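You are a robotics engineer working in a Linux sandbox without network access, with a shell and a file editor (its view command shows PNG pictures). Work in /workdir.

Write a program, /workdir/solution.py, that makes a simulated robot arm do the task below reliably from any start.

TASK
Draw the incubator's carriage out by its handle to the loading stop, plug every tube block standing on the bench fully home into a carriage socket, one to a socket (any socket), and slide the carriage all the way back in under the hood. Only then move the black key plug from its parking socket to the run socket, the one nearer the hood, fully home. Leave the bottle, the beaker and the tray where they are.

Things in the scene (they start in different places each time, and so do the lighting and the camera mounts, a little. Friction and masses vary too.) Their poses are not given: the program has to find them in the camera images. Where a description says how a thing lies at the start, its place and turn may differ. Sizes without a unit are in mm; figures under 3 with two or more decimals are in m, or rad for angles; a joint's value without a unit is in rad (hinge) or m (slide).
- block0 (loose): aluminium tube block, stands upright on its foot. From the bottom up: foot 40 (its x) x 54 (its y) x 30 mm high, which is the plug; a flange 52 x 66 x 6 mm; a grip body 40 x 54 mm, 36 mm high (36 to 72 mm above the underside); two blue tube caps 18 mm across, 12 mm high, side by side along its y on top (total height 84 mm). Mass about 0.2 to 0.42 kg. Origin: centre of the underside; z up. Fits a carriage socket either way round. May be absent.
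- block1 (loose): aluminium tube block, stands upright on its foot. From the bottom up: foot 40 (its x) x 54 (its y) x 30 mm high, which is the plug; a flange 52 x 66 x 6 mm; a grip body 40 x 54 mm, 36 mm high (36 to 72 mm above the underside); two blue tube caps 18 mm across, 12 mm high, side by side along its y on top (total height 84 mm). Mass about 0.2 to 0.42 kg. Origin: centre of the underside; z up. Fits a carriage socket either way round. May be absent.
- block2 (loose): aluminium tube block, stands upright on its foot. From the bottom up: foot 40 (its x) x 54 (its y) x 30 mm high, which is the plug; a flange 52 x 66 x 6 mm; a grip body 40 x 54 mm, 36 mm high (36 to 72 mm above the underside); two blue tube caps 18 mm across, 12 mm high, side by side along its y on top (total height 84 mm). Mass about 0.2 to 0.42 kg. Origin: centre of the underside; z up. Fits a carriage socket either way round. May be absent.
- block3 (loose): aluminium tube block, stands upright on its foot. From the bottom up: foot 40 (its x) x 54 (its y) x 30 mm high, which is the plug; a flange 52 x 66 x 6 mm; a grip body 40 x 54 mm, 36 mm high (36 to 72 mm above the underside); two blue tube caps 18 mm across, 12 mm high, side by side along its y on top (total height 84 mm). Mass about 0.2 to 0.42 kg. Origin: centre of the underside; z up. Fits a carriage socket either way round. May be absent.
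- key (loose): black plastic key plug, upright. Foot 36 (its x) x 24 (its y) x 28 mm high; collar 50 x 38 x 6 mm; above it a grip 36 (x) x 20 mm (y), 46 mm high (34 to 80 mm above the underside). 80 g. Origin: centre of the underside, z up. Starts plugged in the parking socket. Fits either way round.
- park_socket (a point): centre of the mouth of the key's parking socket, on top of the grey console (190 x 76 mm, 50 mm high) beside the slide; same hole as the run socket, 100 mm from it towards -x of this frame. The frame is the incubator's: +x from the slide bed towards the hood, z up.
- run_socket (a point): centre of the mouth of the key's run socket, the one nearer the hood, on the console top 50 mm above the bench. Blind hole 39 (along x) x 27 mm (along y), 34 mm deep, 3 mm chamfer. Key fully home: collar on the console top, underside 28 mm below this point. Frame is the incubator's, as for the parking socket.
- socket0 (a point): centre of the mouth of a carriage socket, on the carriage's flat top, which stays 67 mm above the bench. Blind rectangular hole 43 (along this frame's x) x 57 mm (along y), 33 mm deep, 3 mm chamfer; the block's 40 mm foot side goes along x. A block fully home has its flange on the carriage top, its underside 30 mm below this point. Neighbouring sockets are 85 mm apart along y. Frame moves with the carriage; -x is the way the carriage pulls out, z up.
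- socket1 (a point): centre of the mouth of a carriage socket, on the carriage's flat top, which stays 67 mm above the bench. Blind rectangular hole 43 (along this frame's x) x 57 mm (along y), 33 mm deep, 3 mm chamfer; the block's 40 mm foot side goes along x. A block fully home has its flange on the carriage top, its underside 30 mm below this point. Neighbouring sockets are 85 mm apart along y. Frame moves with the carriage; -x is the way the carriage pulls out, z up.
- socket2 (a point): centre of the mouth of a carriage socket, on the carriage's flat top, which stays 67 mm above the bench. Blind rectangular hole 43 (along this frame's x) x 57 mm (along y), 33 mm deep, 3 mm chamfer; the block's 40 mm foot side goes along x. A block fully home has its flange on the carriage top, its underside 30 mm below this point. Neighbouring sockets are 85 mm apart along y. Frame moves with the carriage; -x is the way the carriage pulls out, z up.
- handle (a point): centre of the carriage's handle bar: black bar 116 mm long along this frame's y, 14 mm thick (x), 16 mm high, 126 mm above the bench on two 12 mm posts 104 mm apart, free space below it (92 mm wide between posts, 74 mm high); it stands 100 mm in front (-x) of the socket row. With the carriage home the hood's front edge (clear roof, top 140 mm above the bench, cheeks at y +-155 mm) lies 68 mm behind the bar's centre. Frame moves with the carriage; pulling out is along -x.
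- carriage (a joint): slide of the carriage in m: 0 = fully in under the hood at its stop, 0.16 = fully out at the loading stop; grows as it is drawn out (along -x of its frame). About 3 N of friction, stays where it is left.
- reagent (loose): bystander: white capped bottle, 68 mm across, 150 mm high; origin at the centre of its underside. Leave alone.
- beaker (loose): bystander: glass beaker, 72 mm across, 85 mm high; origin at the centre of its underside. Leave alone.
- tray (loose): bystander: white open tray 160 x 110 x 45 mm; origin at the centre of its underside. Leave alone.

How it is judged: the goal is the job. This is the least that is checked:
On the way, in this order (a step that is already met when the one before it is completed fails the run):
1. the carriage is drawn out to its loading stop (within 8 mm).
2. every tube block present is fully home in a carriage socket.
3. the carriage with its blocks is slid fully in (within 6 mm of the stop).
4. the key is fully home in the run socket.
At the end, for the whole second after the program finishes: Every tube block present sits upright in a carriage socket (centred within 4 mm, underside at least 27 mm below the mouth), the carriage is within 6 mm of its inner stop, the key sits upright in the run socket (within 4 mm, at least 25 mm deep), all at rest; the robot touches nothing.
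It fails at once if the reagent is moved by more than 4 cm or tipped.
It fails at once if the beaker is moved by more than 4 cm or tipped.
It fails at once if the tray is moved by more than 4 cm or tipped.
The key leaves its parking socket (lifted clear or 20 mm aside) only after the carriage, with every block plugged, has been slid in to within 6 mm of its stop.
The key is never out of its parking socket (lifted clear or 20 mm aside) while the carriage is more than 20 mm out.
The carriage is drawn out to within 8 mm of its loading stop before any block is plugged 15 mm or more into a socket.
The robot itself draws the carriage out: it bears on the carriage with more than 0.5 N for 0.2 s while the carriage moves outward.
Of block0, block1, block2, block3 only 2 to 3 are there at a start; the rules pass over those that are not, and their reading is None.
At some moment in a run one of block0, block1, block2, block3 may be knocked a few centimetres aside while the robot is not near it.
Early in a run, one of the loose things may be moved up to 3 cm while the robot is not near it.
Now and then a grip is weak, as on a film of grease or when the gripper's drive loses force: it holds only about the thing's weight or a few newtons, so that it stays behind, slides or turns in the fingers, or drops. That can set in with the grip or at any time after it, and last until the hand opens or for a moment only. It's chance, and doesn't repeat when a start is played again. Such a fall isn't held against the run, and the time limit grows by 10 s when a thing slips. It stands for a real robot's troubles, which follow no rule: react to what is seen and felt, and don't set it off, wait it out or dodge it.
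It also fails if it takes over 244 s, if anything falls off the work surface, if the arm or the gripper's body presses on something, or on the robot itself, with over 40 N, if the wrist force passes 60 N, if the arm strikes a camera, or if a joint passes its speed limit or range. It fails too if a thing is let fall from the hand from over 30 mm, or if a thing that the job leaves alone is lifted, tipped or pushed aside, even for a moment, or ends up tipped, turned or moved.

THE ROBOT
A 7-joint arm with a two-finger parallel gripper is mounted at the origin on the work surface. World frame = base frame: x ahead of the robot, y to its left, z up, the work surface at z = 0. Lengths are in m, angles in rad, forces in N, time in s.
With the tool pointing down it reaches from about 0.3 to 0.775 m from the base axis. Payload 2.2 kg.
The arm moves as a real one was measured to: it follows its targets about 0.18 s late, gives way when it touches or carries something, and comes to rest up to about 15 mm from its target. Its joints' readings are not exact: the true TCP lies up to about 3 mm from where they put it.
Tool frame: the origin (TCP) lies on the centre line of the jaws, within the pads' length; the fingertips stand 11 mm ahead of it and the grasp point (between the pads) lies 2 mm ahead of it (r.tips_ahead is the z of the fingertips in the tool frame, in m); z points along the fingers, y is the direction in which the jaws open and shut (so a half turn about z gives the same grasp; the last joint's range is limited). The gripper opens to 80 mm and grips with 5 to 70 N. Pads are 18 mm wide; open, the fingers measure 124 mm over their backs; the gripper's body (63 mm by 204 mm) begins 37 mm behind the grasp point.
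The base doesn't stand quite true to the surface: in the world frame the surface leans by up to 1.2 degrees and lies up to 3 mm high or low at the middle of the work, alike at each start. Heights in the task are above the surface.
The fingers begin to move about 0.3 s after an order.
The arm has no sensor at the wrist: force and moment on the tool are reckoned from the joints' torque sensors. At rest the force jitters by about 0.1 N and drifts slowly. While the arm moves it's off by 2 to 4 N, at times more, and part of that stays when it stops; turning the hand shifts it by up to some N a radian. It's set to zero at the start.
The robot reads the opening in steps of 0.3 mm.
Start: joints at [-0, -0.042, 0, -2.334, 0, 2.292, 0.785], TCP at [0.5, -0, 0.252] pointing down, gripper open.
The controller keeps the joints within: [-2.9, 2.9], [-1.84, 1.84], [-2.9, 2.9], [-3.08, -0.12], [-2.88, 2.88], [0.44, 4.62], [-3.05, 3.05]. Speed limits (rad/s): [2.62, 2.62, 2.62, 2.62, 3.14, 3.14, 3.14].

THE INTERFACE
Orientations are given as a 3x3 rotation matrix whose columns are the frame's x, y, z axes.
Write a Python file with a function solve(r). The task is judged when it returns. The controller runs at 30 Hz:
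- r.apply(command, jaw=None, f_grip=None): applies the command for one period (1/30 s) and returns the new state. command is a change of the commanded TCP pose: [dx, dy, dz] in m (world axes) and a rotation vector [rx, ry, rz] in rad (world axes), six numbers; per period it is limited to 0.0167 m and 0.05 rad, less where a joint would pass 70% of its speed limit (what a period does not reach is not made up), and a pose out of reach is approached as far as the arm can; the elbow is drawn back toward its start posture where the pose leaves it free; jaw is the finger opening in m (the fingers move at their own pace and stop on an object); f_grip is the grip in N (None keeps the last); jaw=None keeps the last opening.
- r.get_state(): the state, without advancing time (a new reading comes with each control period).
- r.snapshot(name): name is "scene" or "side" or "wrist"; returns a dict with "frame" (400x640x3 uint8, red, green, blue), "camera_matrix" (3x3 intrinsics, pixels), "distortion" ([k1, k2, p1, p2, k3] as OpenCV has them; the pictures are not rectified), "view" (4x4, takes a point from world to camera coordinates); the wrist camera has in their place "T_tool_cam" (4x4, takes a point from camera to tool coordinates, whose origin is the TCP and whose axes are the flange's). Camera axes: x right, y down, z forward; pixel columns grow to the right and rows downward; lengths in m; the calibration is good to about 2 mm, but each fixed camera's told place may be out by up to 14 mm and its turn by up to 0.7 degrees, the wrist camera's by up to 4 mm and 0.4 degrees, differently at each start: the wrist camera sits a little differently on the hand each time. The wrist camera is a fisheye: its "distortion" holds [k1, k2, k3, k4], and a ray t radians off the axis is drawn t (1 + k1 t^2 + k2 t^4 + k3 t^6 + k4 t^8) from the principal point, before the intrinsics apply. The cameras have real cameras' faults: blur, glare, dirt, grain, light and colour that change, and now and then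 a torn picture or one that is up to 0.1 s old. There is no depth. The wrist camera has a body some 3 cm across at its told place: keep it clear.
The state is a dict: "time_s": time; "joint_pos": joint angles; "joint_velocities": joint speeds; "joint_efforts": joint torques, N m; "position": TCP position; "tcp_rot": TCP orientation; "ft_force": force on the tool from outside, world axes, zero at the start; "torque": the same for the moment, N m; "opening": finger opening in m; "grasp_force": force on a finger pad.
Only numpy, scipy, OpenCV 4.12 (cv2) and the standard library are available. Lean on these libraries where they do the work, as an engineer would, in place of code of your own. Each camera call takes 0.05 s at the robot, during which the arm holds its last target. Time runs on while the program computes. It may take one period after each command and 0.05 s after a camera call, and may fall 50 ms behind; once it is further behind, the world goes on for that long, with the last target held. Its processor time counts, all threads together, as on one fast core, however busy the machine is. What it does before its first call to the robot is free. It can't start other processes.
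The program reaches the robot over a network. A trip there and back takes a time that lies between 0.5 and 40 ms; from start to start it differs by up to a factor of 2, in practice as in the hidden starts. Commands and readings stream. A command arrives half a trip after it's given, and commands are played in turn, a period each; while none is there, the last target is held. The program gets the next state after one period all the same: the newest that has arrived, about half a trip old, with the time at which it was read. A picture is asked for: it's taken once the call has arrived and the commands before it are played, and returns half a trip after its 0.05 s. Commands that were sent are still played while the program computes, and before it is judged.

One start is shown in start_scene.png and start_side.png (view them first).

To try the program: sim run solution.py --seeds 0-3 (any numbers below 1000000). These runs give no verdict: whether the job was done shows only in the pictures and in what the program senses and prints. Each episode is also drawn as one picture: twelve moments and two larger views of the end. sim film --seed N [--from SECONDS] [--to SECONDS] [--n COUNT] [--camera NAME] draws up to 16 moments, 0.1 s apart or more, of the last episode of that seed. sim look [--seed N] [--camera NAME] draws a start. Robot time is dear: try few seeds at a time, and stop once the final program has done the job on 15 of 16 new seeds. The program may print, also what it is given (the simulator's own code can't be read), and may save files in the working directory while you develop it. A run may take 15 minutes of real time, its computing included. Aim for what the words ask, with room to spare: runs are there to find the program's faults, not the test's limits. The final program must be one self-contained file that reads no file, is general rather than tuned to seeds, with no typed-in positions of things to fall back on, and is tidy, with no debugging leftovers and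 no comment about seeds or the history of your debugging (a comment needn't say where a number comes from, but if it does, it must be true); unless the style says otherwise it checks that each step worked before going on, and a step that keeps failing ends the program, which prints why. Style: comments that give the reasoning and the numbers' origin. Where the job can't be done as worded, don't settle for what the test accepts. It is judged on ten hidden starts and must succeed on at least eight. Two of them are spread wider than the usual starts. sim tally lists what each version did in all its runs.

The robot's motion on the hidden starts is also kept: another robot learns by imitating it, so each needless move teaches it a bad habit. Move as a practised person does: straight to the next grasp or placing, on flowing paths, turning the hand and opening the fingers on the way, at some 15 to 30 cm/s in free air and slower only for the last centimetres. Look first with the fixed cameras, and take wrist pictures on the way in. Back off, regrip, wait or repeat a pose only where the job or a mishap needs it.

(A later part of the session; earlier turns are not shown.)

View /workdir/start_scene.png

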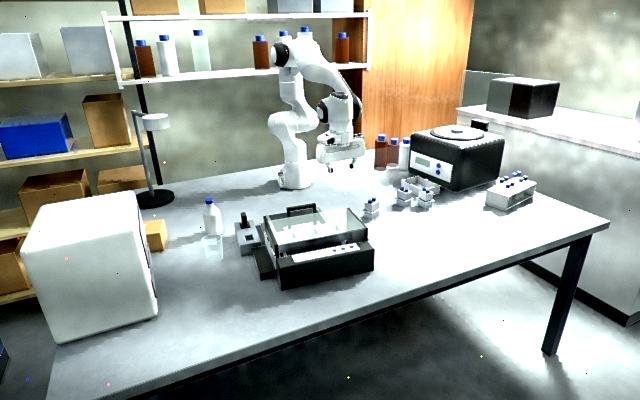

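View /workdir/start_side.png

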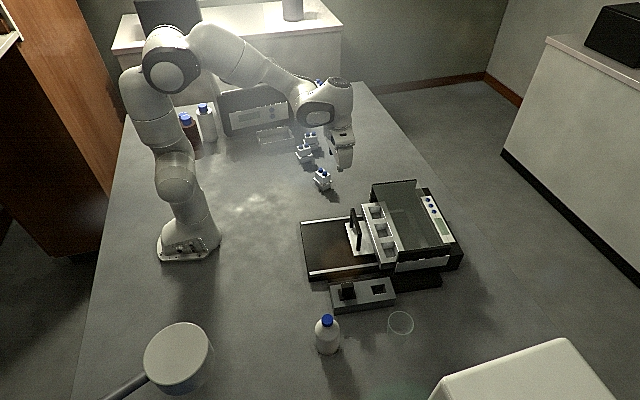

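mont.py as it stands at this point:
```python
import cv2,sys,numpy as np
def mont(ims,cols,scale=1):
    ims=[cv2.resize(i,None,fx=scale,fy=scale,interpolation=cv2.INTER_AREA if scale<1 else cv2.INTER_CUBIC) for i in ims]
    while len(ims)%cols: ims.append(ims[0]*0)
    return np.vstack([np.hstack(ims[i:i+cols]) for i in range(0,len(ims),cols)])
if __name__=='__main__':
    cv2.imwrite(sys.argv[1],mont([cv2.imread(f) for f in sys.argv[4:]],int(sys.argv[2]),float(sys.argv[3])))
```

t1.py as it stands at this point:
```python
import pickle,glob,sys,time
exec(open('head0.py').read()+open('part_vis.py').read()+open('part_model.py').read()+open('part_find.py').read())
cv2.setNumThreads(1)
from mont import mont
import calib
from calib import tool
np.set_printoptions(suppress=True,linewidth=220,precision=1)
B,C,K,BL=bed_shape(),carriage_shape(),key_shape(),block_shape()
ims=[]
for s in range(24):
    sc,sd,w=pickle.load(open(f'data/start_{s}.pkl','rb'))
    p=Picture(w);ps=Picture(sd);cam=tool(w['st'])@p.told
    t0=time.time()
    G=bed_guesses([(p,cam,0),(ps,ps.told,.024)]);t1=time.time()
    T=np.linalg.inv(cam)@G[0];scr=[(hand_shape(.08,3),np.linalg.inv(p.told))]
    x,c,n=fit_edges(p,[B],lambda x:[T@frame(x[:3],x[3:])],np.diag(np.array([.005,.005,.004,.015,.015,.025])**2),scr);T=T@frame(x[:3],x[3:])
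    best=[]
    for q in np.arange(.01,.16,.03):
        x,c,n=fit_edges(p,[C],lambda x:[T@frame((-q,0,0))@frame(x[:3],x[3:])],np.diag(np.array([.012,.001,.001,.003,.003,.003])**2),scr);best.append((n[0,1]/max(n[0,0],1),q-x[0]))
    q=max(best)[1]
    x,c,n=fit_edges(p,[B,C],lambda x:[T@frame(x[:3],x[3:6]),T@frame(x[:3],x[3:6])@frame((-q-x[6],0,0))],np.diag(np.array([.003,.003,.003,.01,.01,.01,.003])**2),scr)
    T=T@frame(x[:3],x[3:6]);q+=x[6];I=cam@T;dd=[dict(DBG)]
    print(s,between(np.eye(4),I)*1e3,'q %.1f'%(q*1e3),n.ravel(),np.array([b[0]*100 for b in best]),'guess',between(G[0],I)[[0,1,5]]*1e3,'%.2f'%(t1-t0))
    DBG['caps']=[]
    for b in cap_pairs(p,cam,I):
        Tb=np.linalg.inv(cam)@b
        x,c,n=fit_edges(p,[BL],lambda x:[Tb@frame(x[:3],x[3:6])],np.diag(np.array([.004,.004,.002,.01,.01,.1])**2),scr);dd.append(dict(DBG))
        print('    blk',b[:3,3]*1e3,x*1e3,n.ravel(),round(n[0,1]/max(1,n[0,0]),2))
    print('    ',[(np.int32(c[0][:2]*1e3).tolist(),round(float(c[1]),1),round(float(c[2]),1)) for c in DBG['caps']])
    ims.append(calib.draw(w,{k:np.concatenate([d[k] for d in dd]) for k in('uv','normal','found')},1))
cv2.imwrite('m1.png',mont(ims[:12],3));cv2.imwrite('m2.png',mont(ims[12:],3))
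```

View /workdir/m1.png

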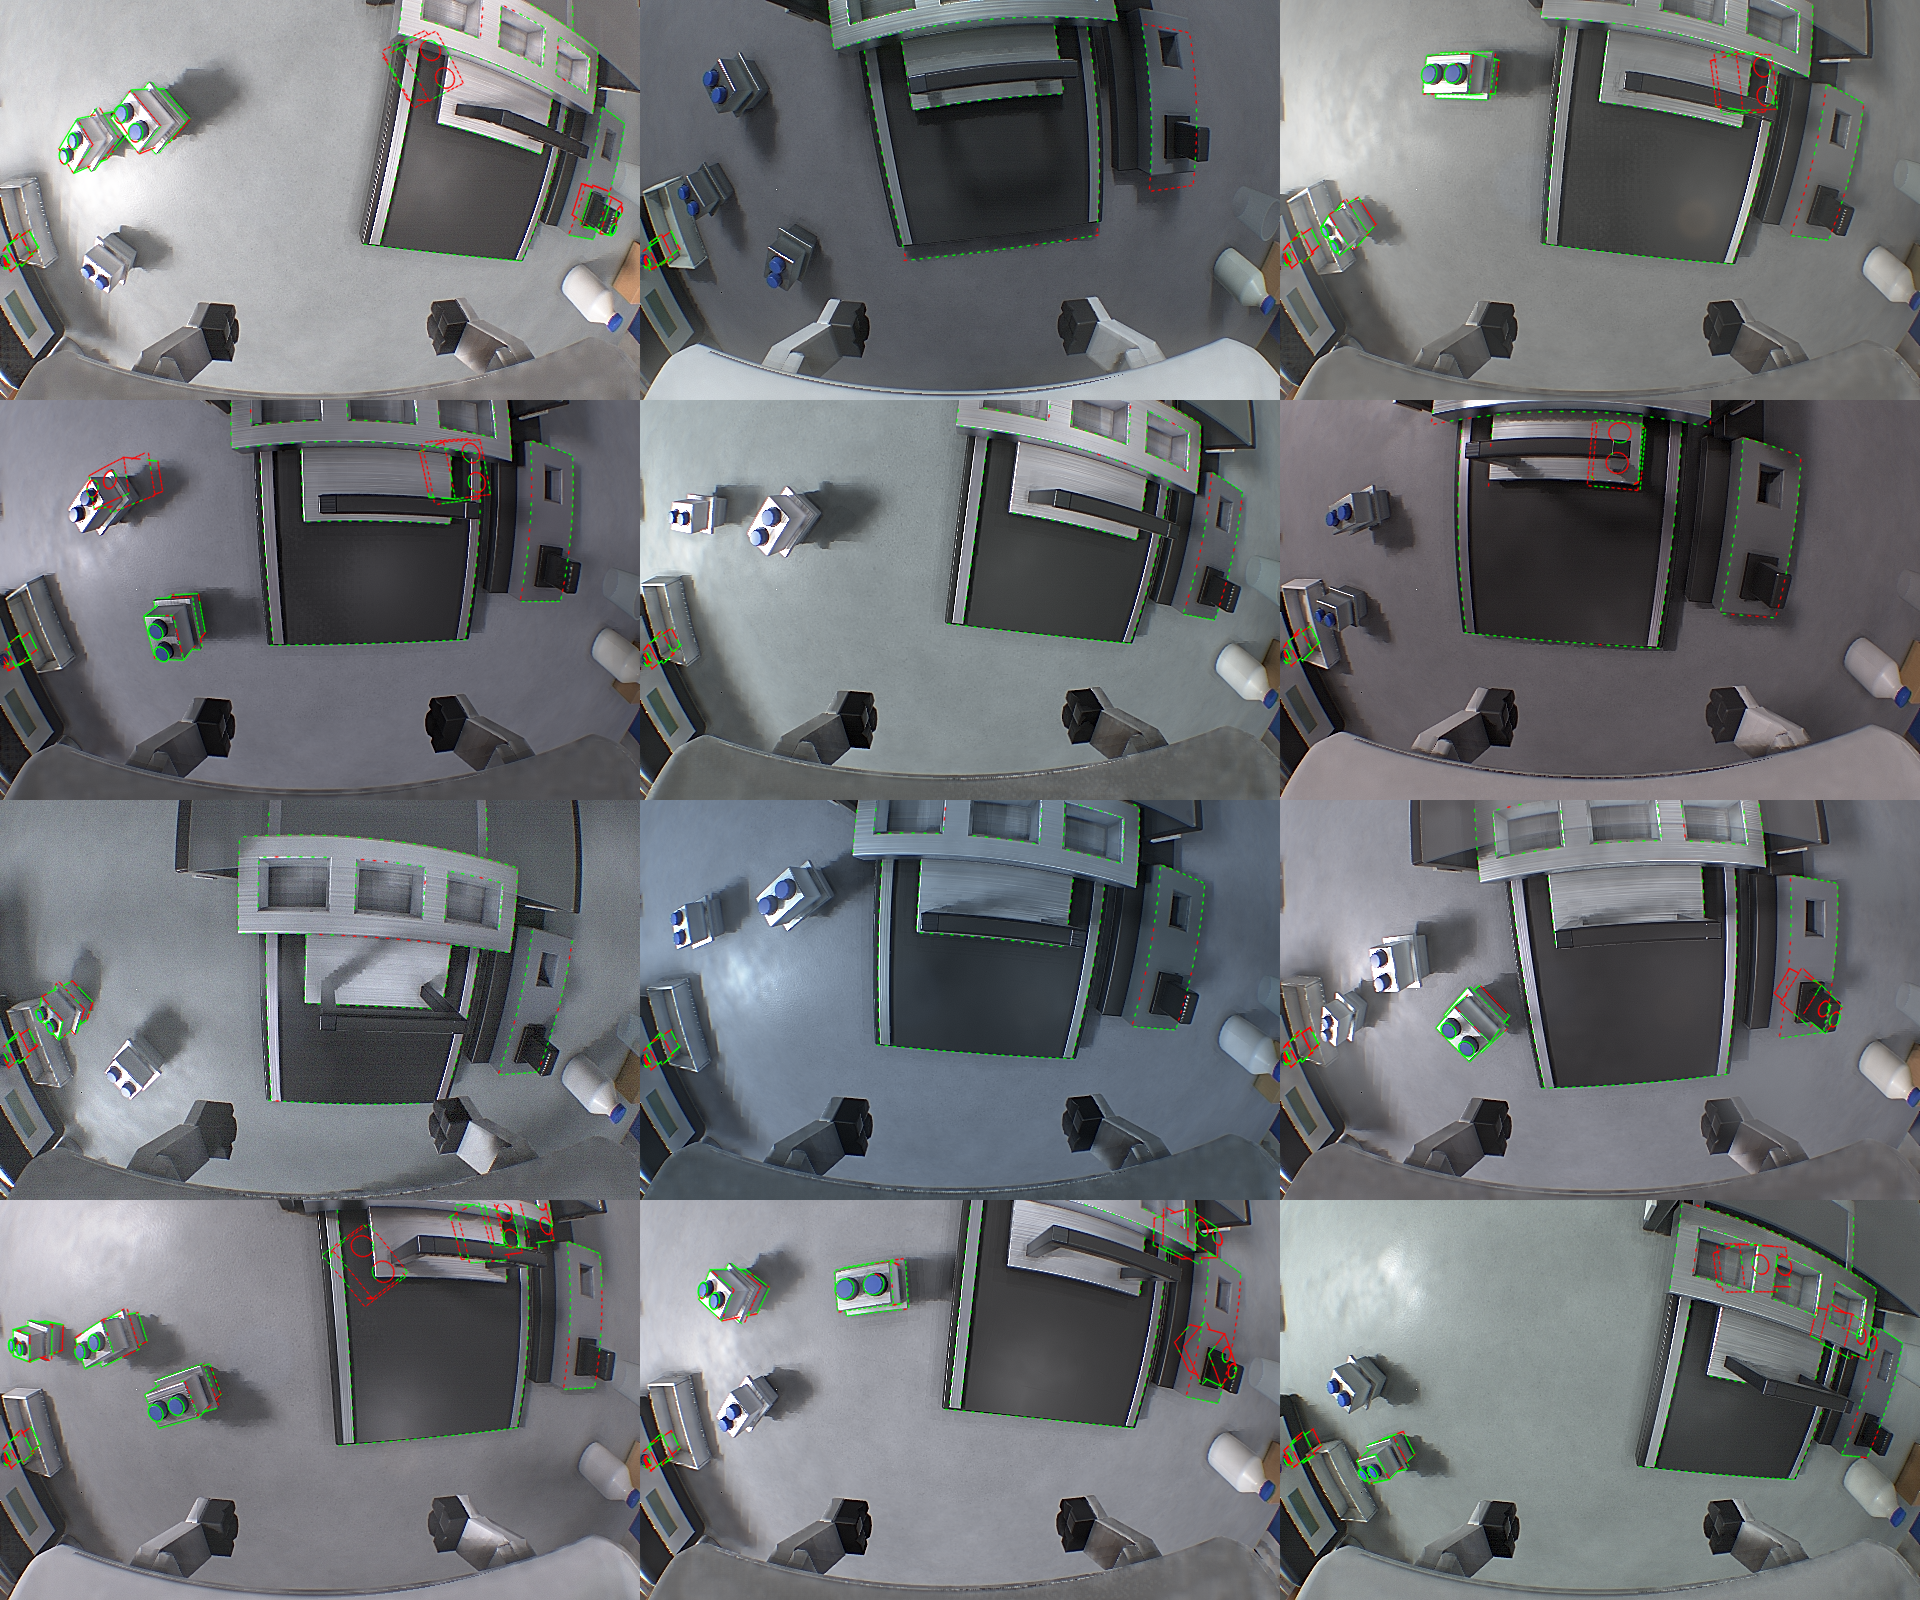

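```bash
cd /workdir; cat > t2.py <<'E'
import pickle
exec(open('head0.py').read()+open('part_vis.py').read())
from mont import mont
ims=[]
for s in (1,4,5,7,8,17,20,21):
    sc,sd,w=pickle.load(open(f'data/start_{s}.pkl','rb'))
    p=Picture(w);k=cv2.getStructuringElement(cv2.MORPH_ELLIPSE,(5,5))
    b=cv2.morphologyEx(p.blueness,cv2.MORPH_OPEN,k)
    g=lambda a:cv2.applyColorMap(np.uint8(np.clip(a,0,1)*255),cv2.COLORMAP_JET)
    ims+=[a[50:300,:200] for a in (w['frame'][...,::-1],g(p.blue/100),g(b/.6))]
cv2.imwrite('m1.png',mont(ims,6,1.6))
ims=[]
for s in (1,4,5,7,11,21):
    sc,sd,w=pickle.load(open(f'data/start_{s}.pkl','rb'))
    for a,(x,y) in ((sc,(340,130)),(sd,(170,80))):
        p=Picture(a);ims+=[i[y:y+120,x:x+200] for i in (a['frame'][...,::-1],g(p.blueness/.6))]
cv2.imwrite('m2.png',mont(ims,4,2.4))
E
python3 t2.py
```

View /workdir/m1.png

View /workdir/m2.png

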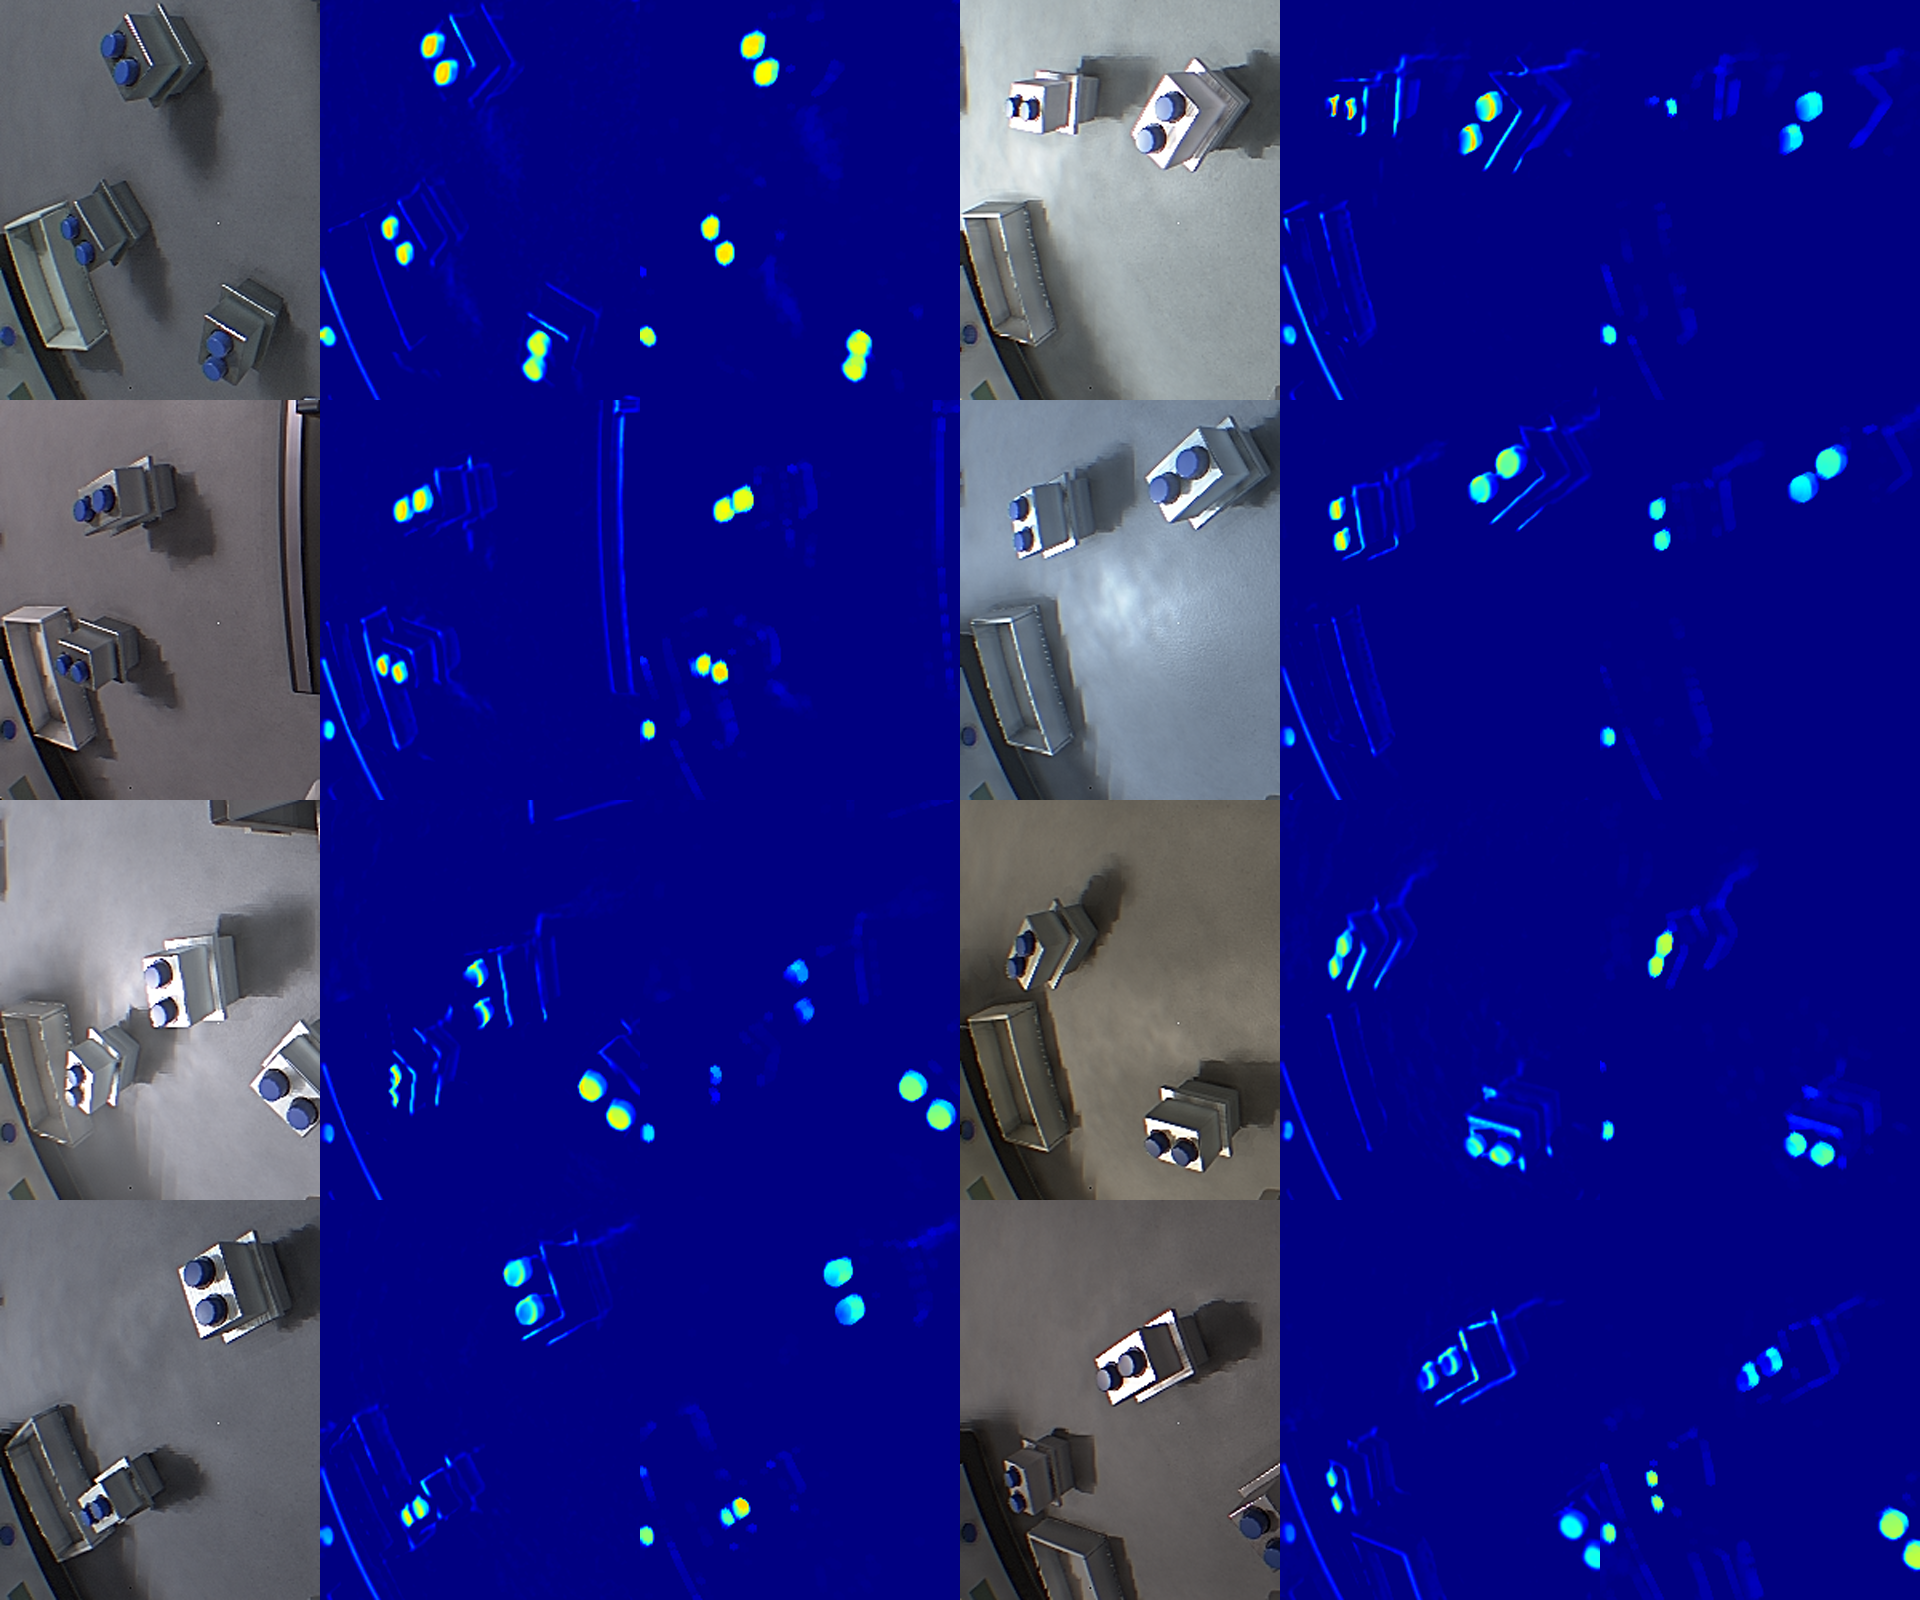

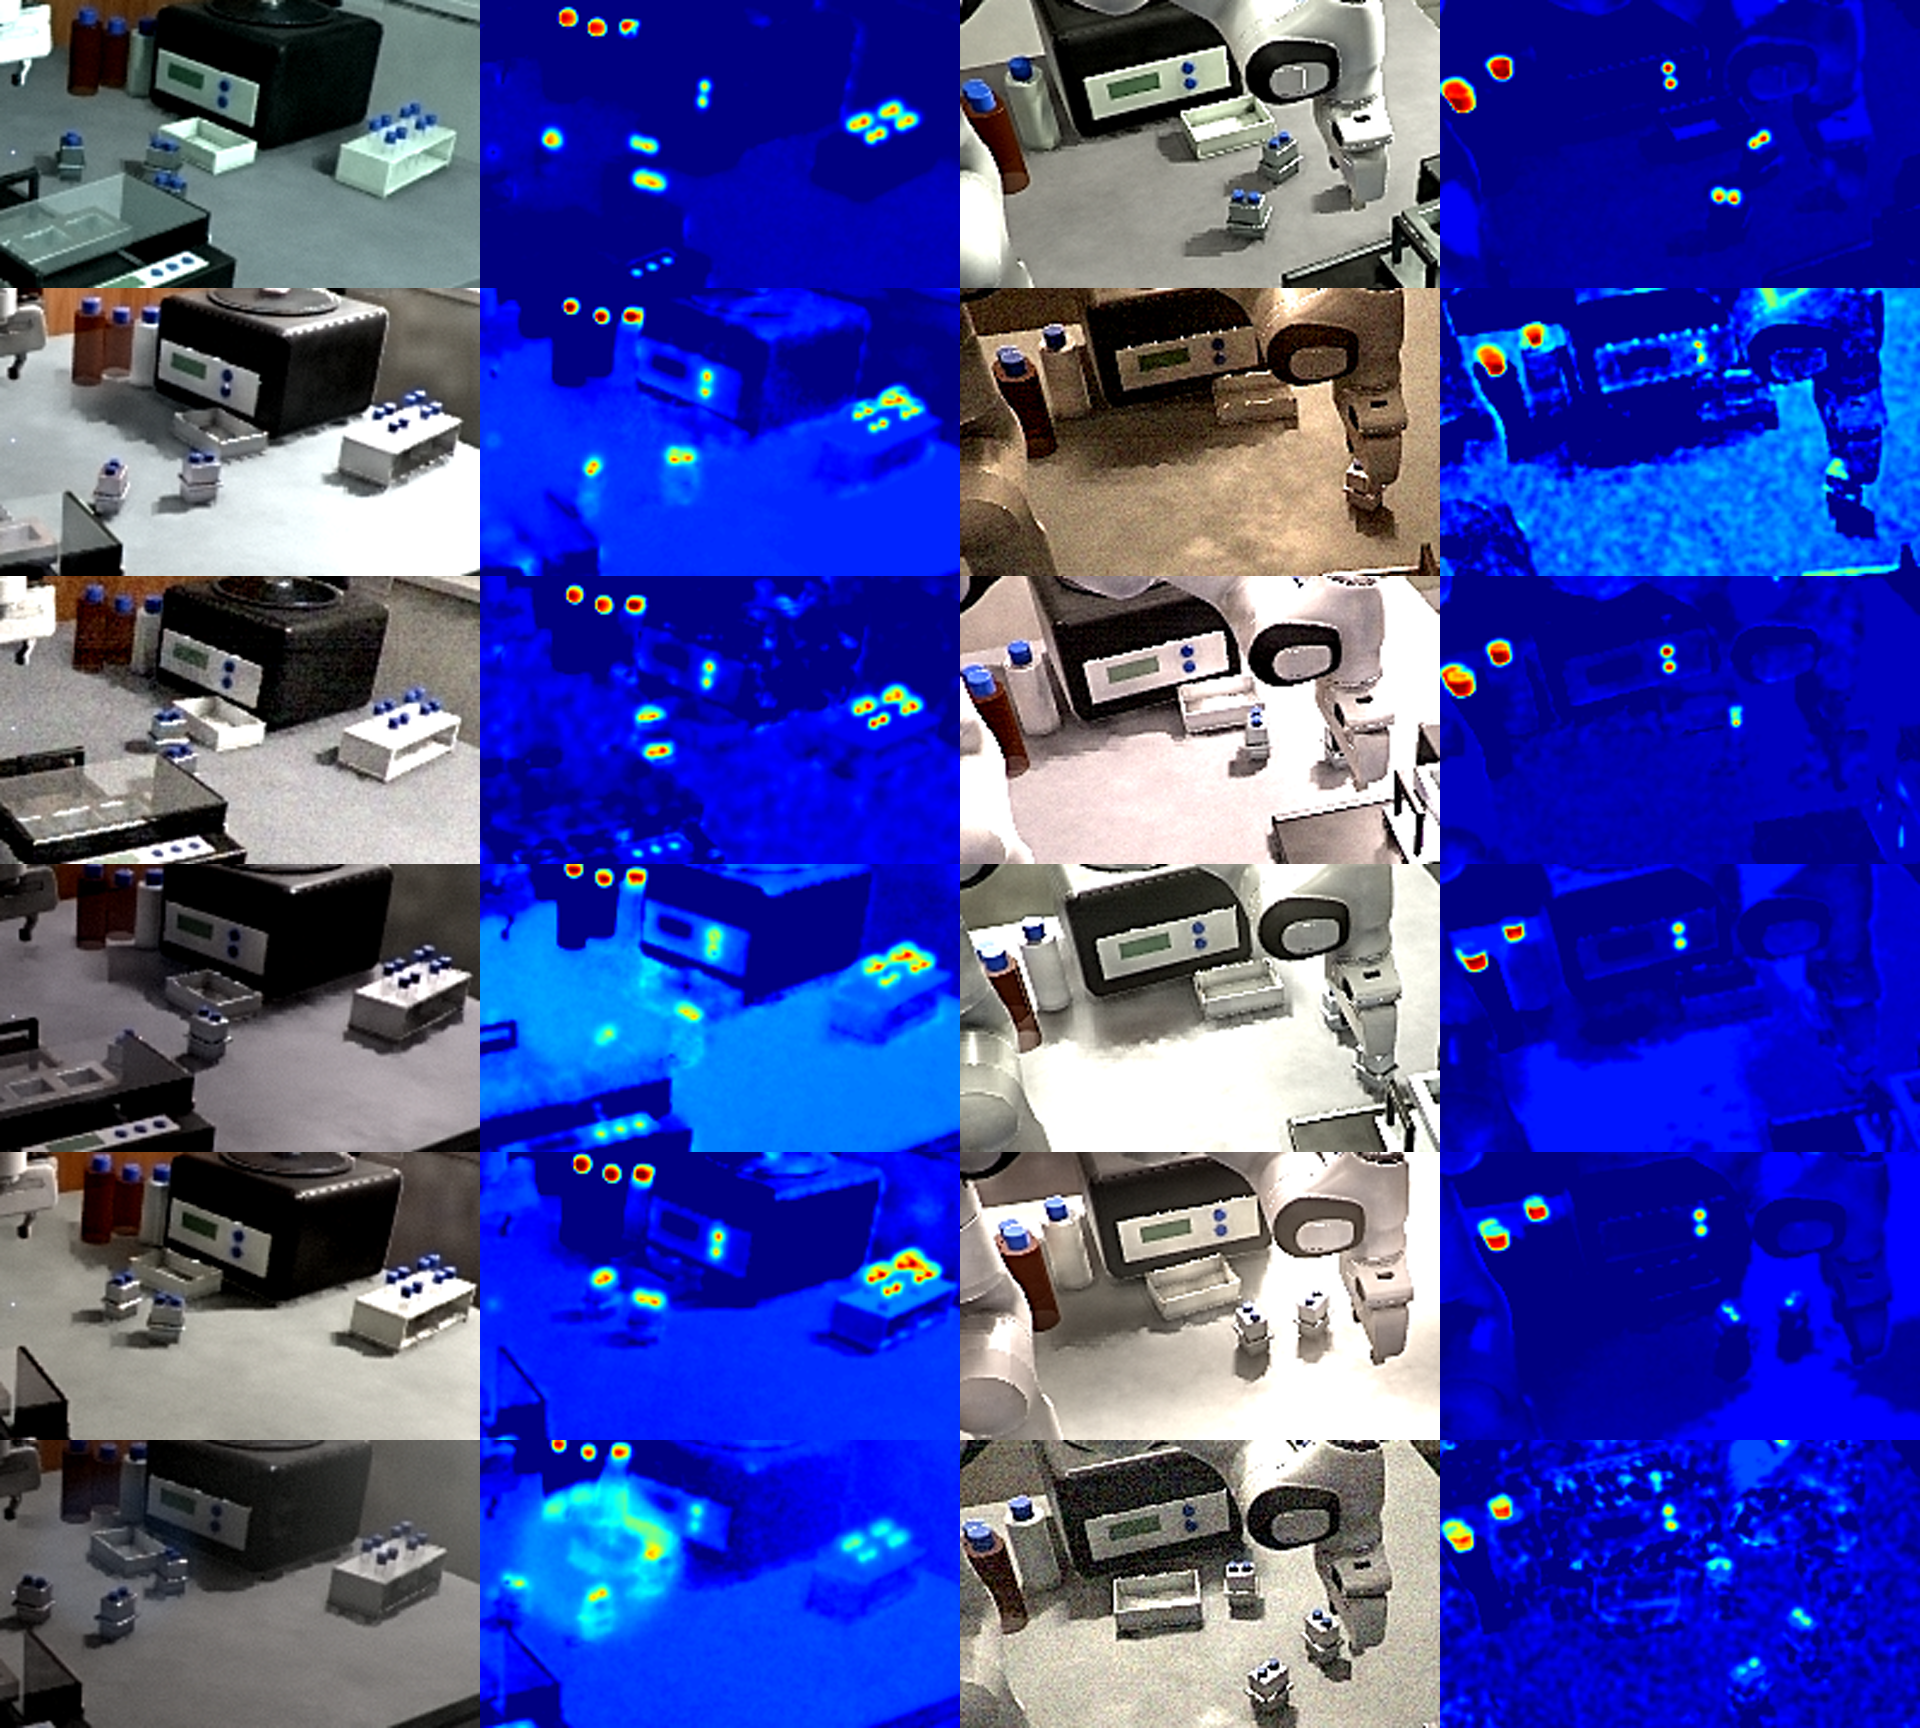

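```bash
cd /workdir; cat > t3.py <<'E'
import pickle,cv2,numpy as np
for s in (0,1,4,5,7,8,17,20,21):
  o=[]
  for w in pickle.load(open(f'data/start_{s}.pkl','rb')):
    f=cv2.GaussianBlur(w['frame'].astype(np.float32),(0,0),1.5);f=np.log(f+10);f-=cv2.GaussianBlur(f,(0,0),5)
    y,x=np.mgrid[:400,:640];G=f[...,1];gy,gx=np.gradient(G);r=(x-319.5)*gx+(y-199.5)*gy
    A=np.c_[r.ravel(),G.ravel()]
    o+=[np.linalg.lstsq(A,(f[...,c]-G).ravel(),rcond=None)[0][0]*1e3 for c in(0,2)]
  print(s,np.round(o,2))
E
python3 t3.py
```

```text
0 [ 0.18  0.36  0.59  0.37 -2.13  2.53]
1 [ 0.12  0.35  0.33  0.07 -2.18  2.63]
4 [ 0.25  0.27  0.41  0.12 -2.07  2.42]
5 [ 0.22  0.33  0.54  0.24 -2.01  2.44]
7 [ 0.26  0.21  0.47  0.14 -2.18  2.5 ]
8 [ 0.09  0.39  0.32  0.23 -2.17  2.49]
17 [ 0.14  0.29  0.43  0.31 -2.16  2.48]
20 [ 0.31  0.25  0.51  0.27 -2.12  2.46]
21 [ 0.22  0.25  0.42  0.28 -2.02  2.43]
```

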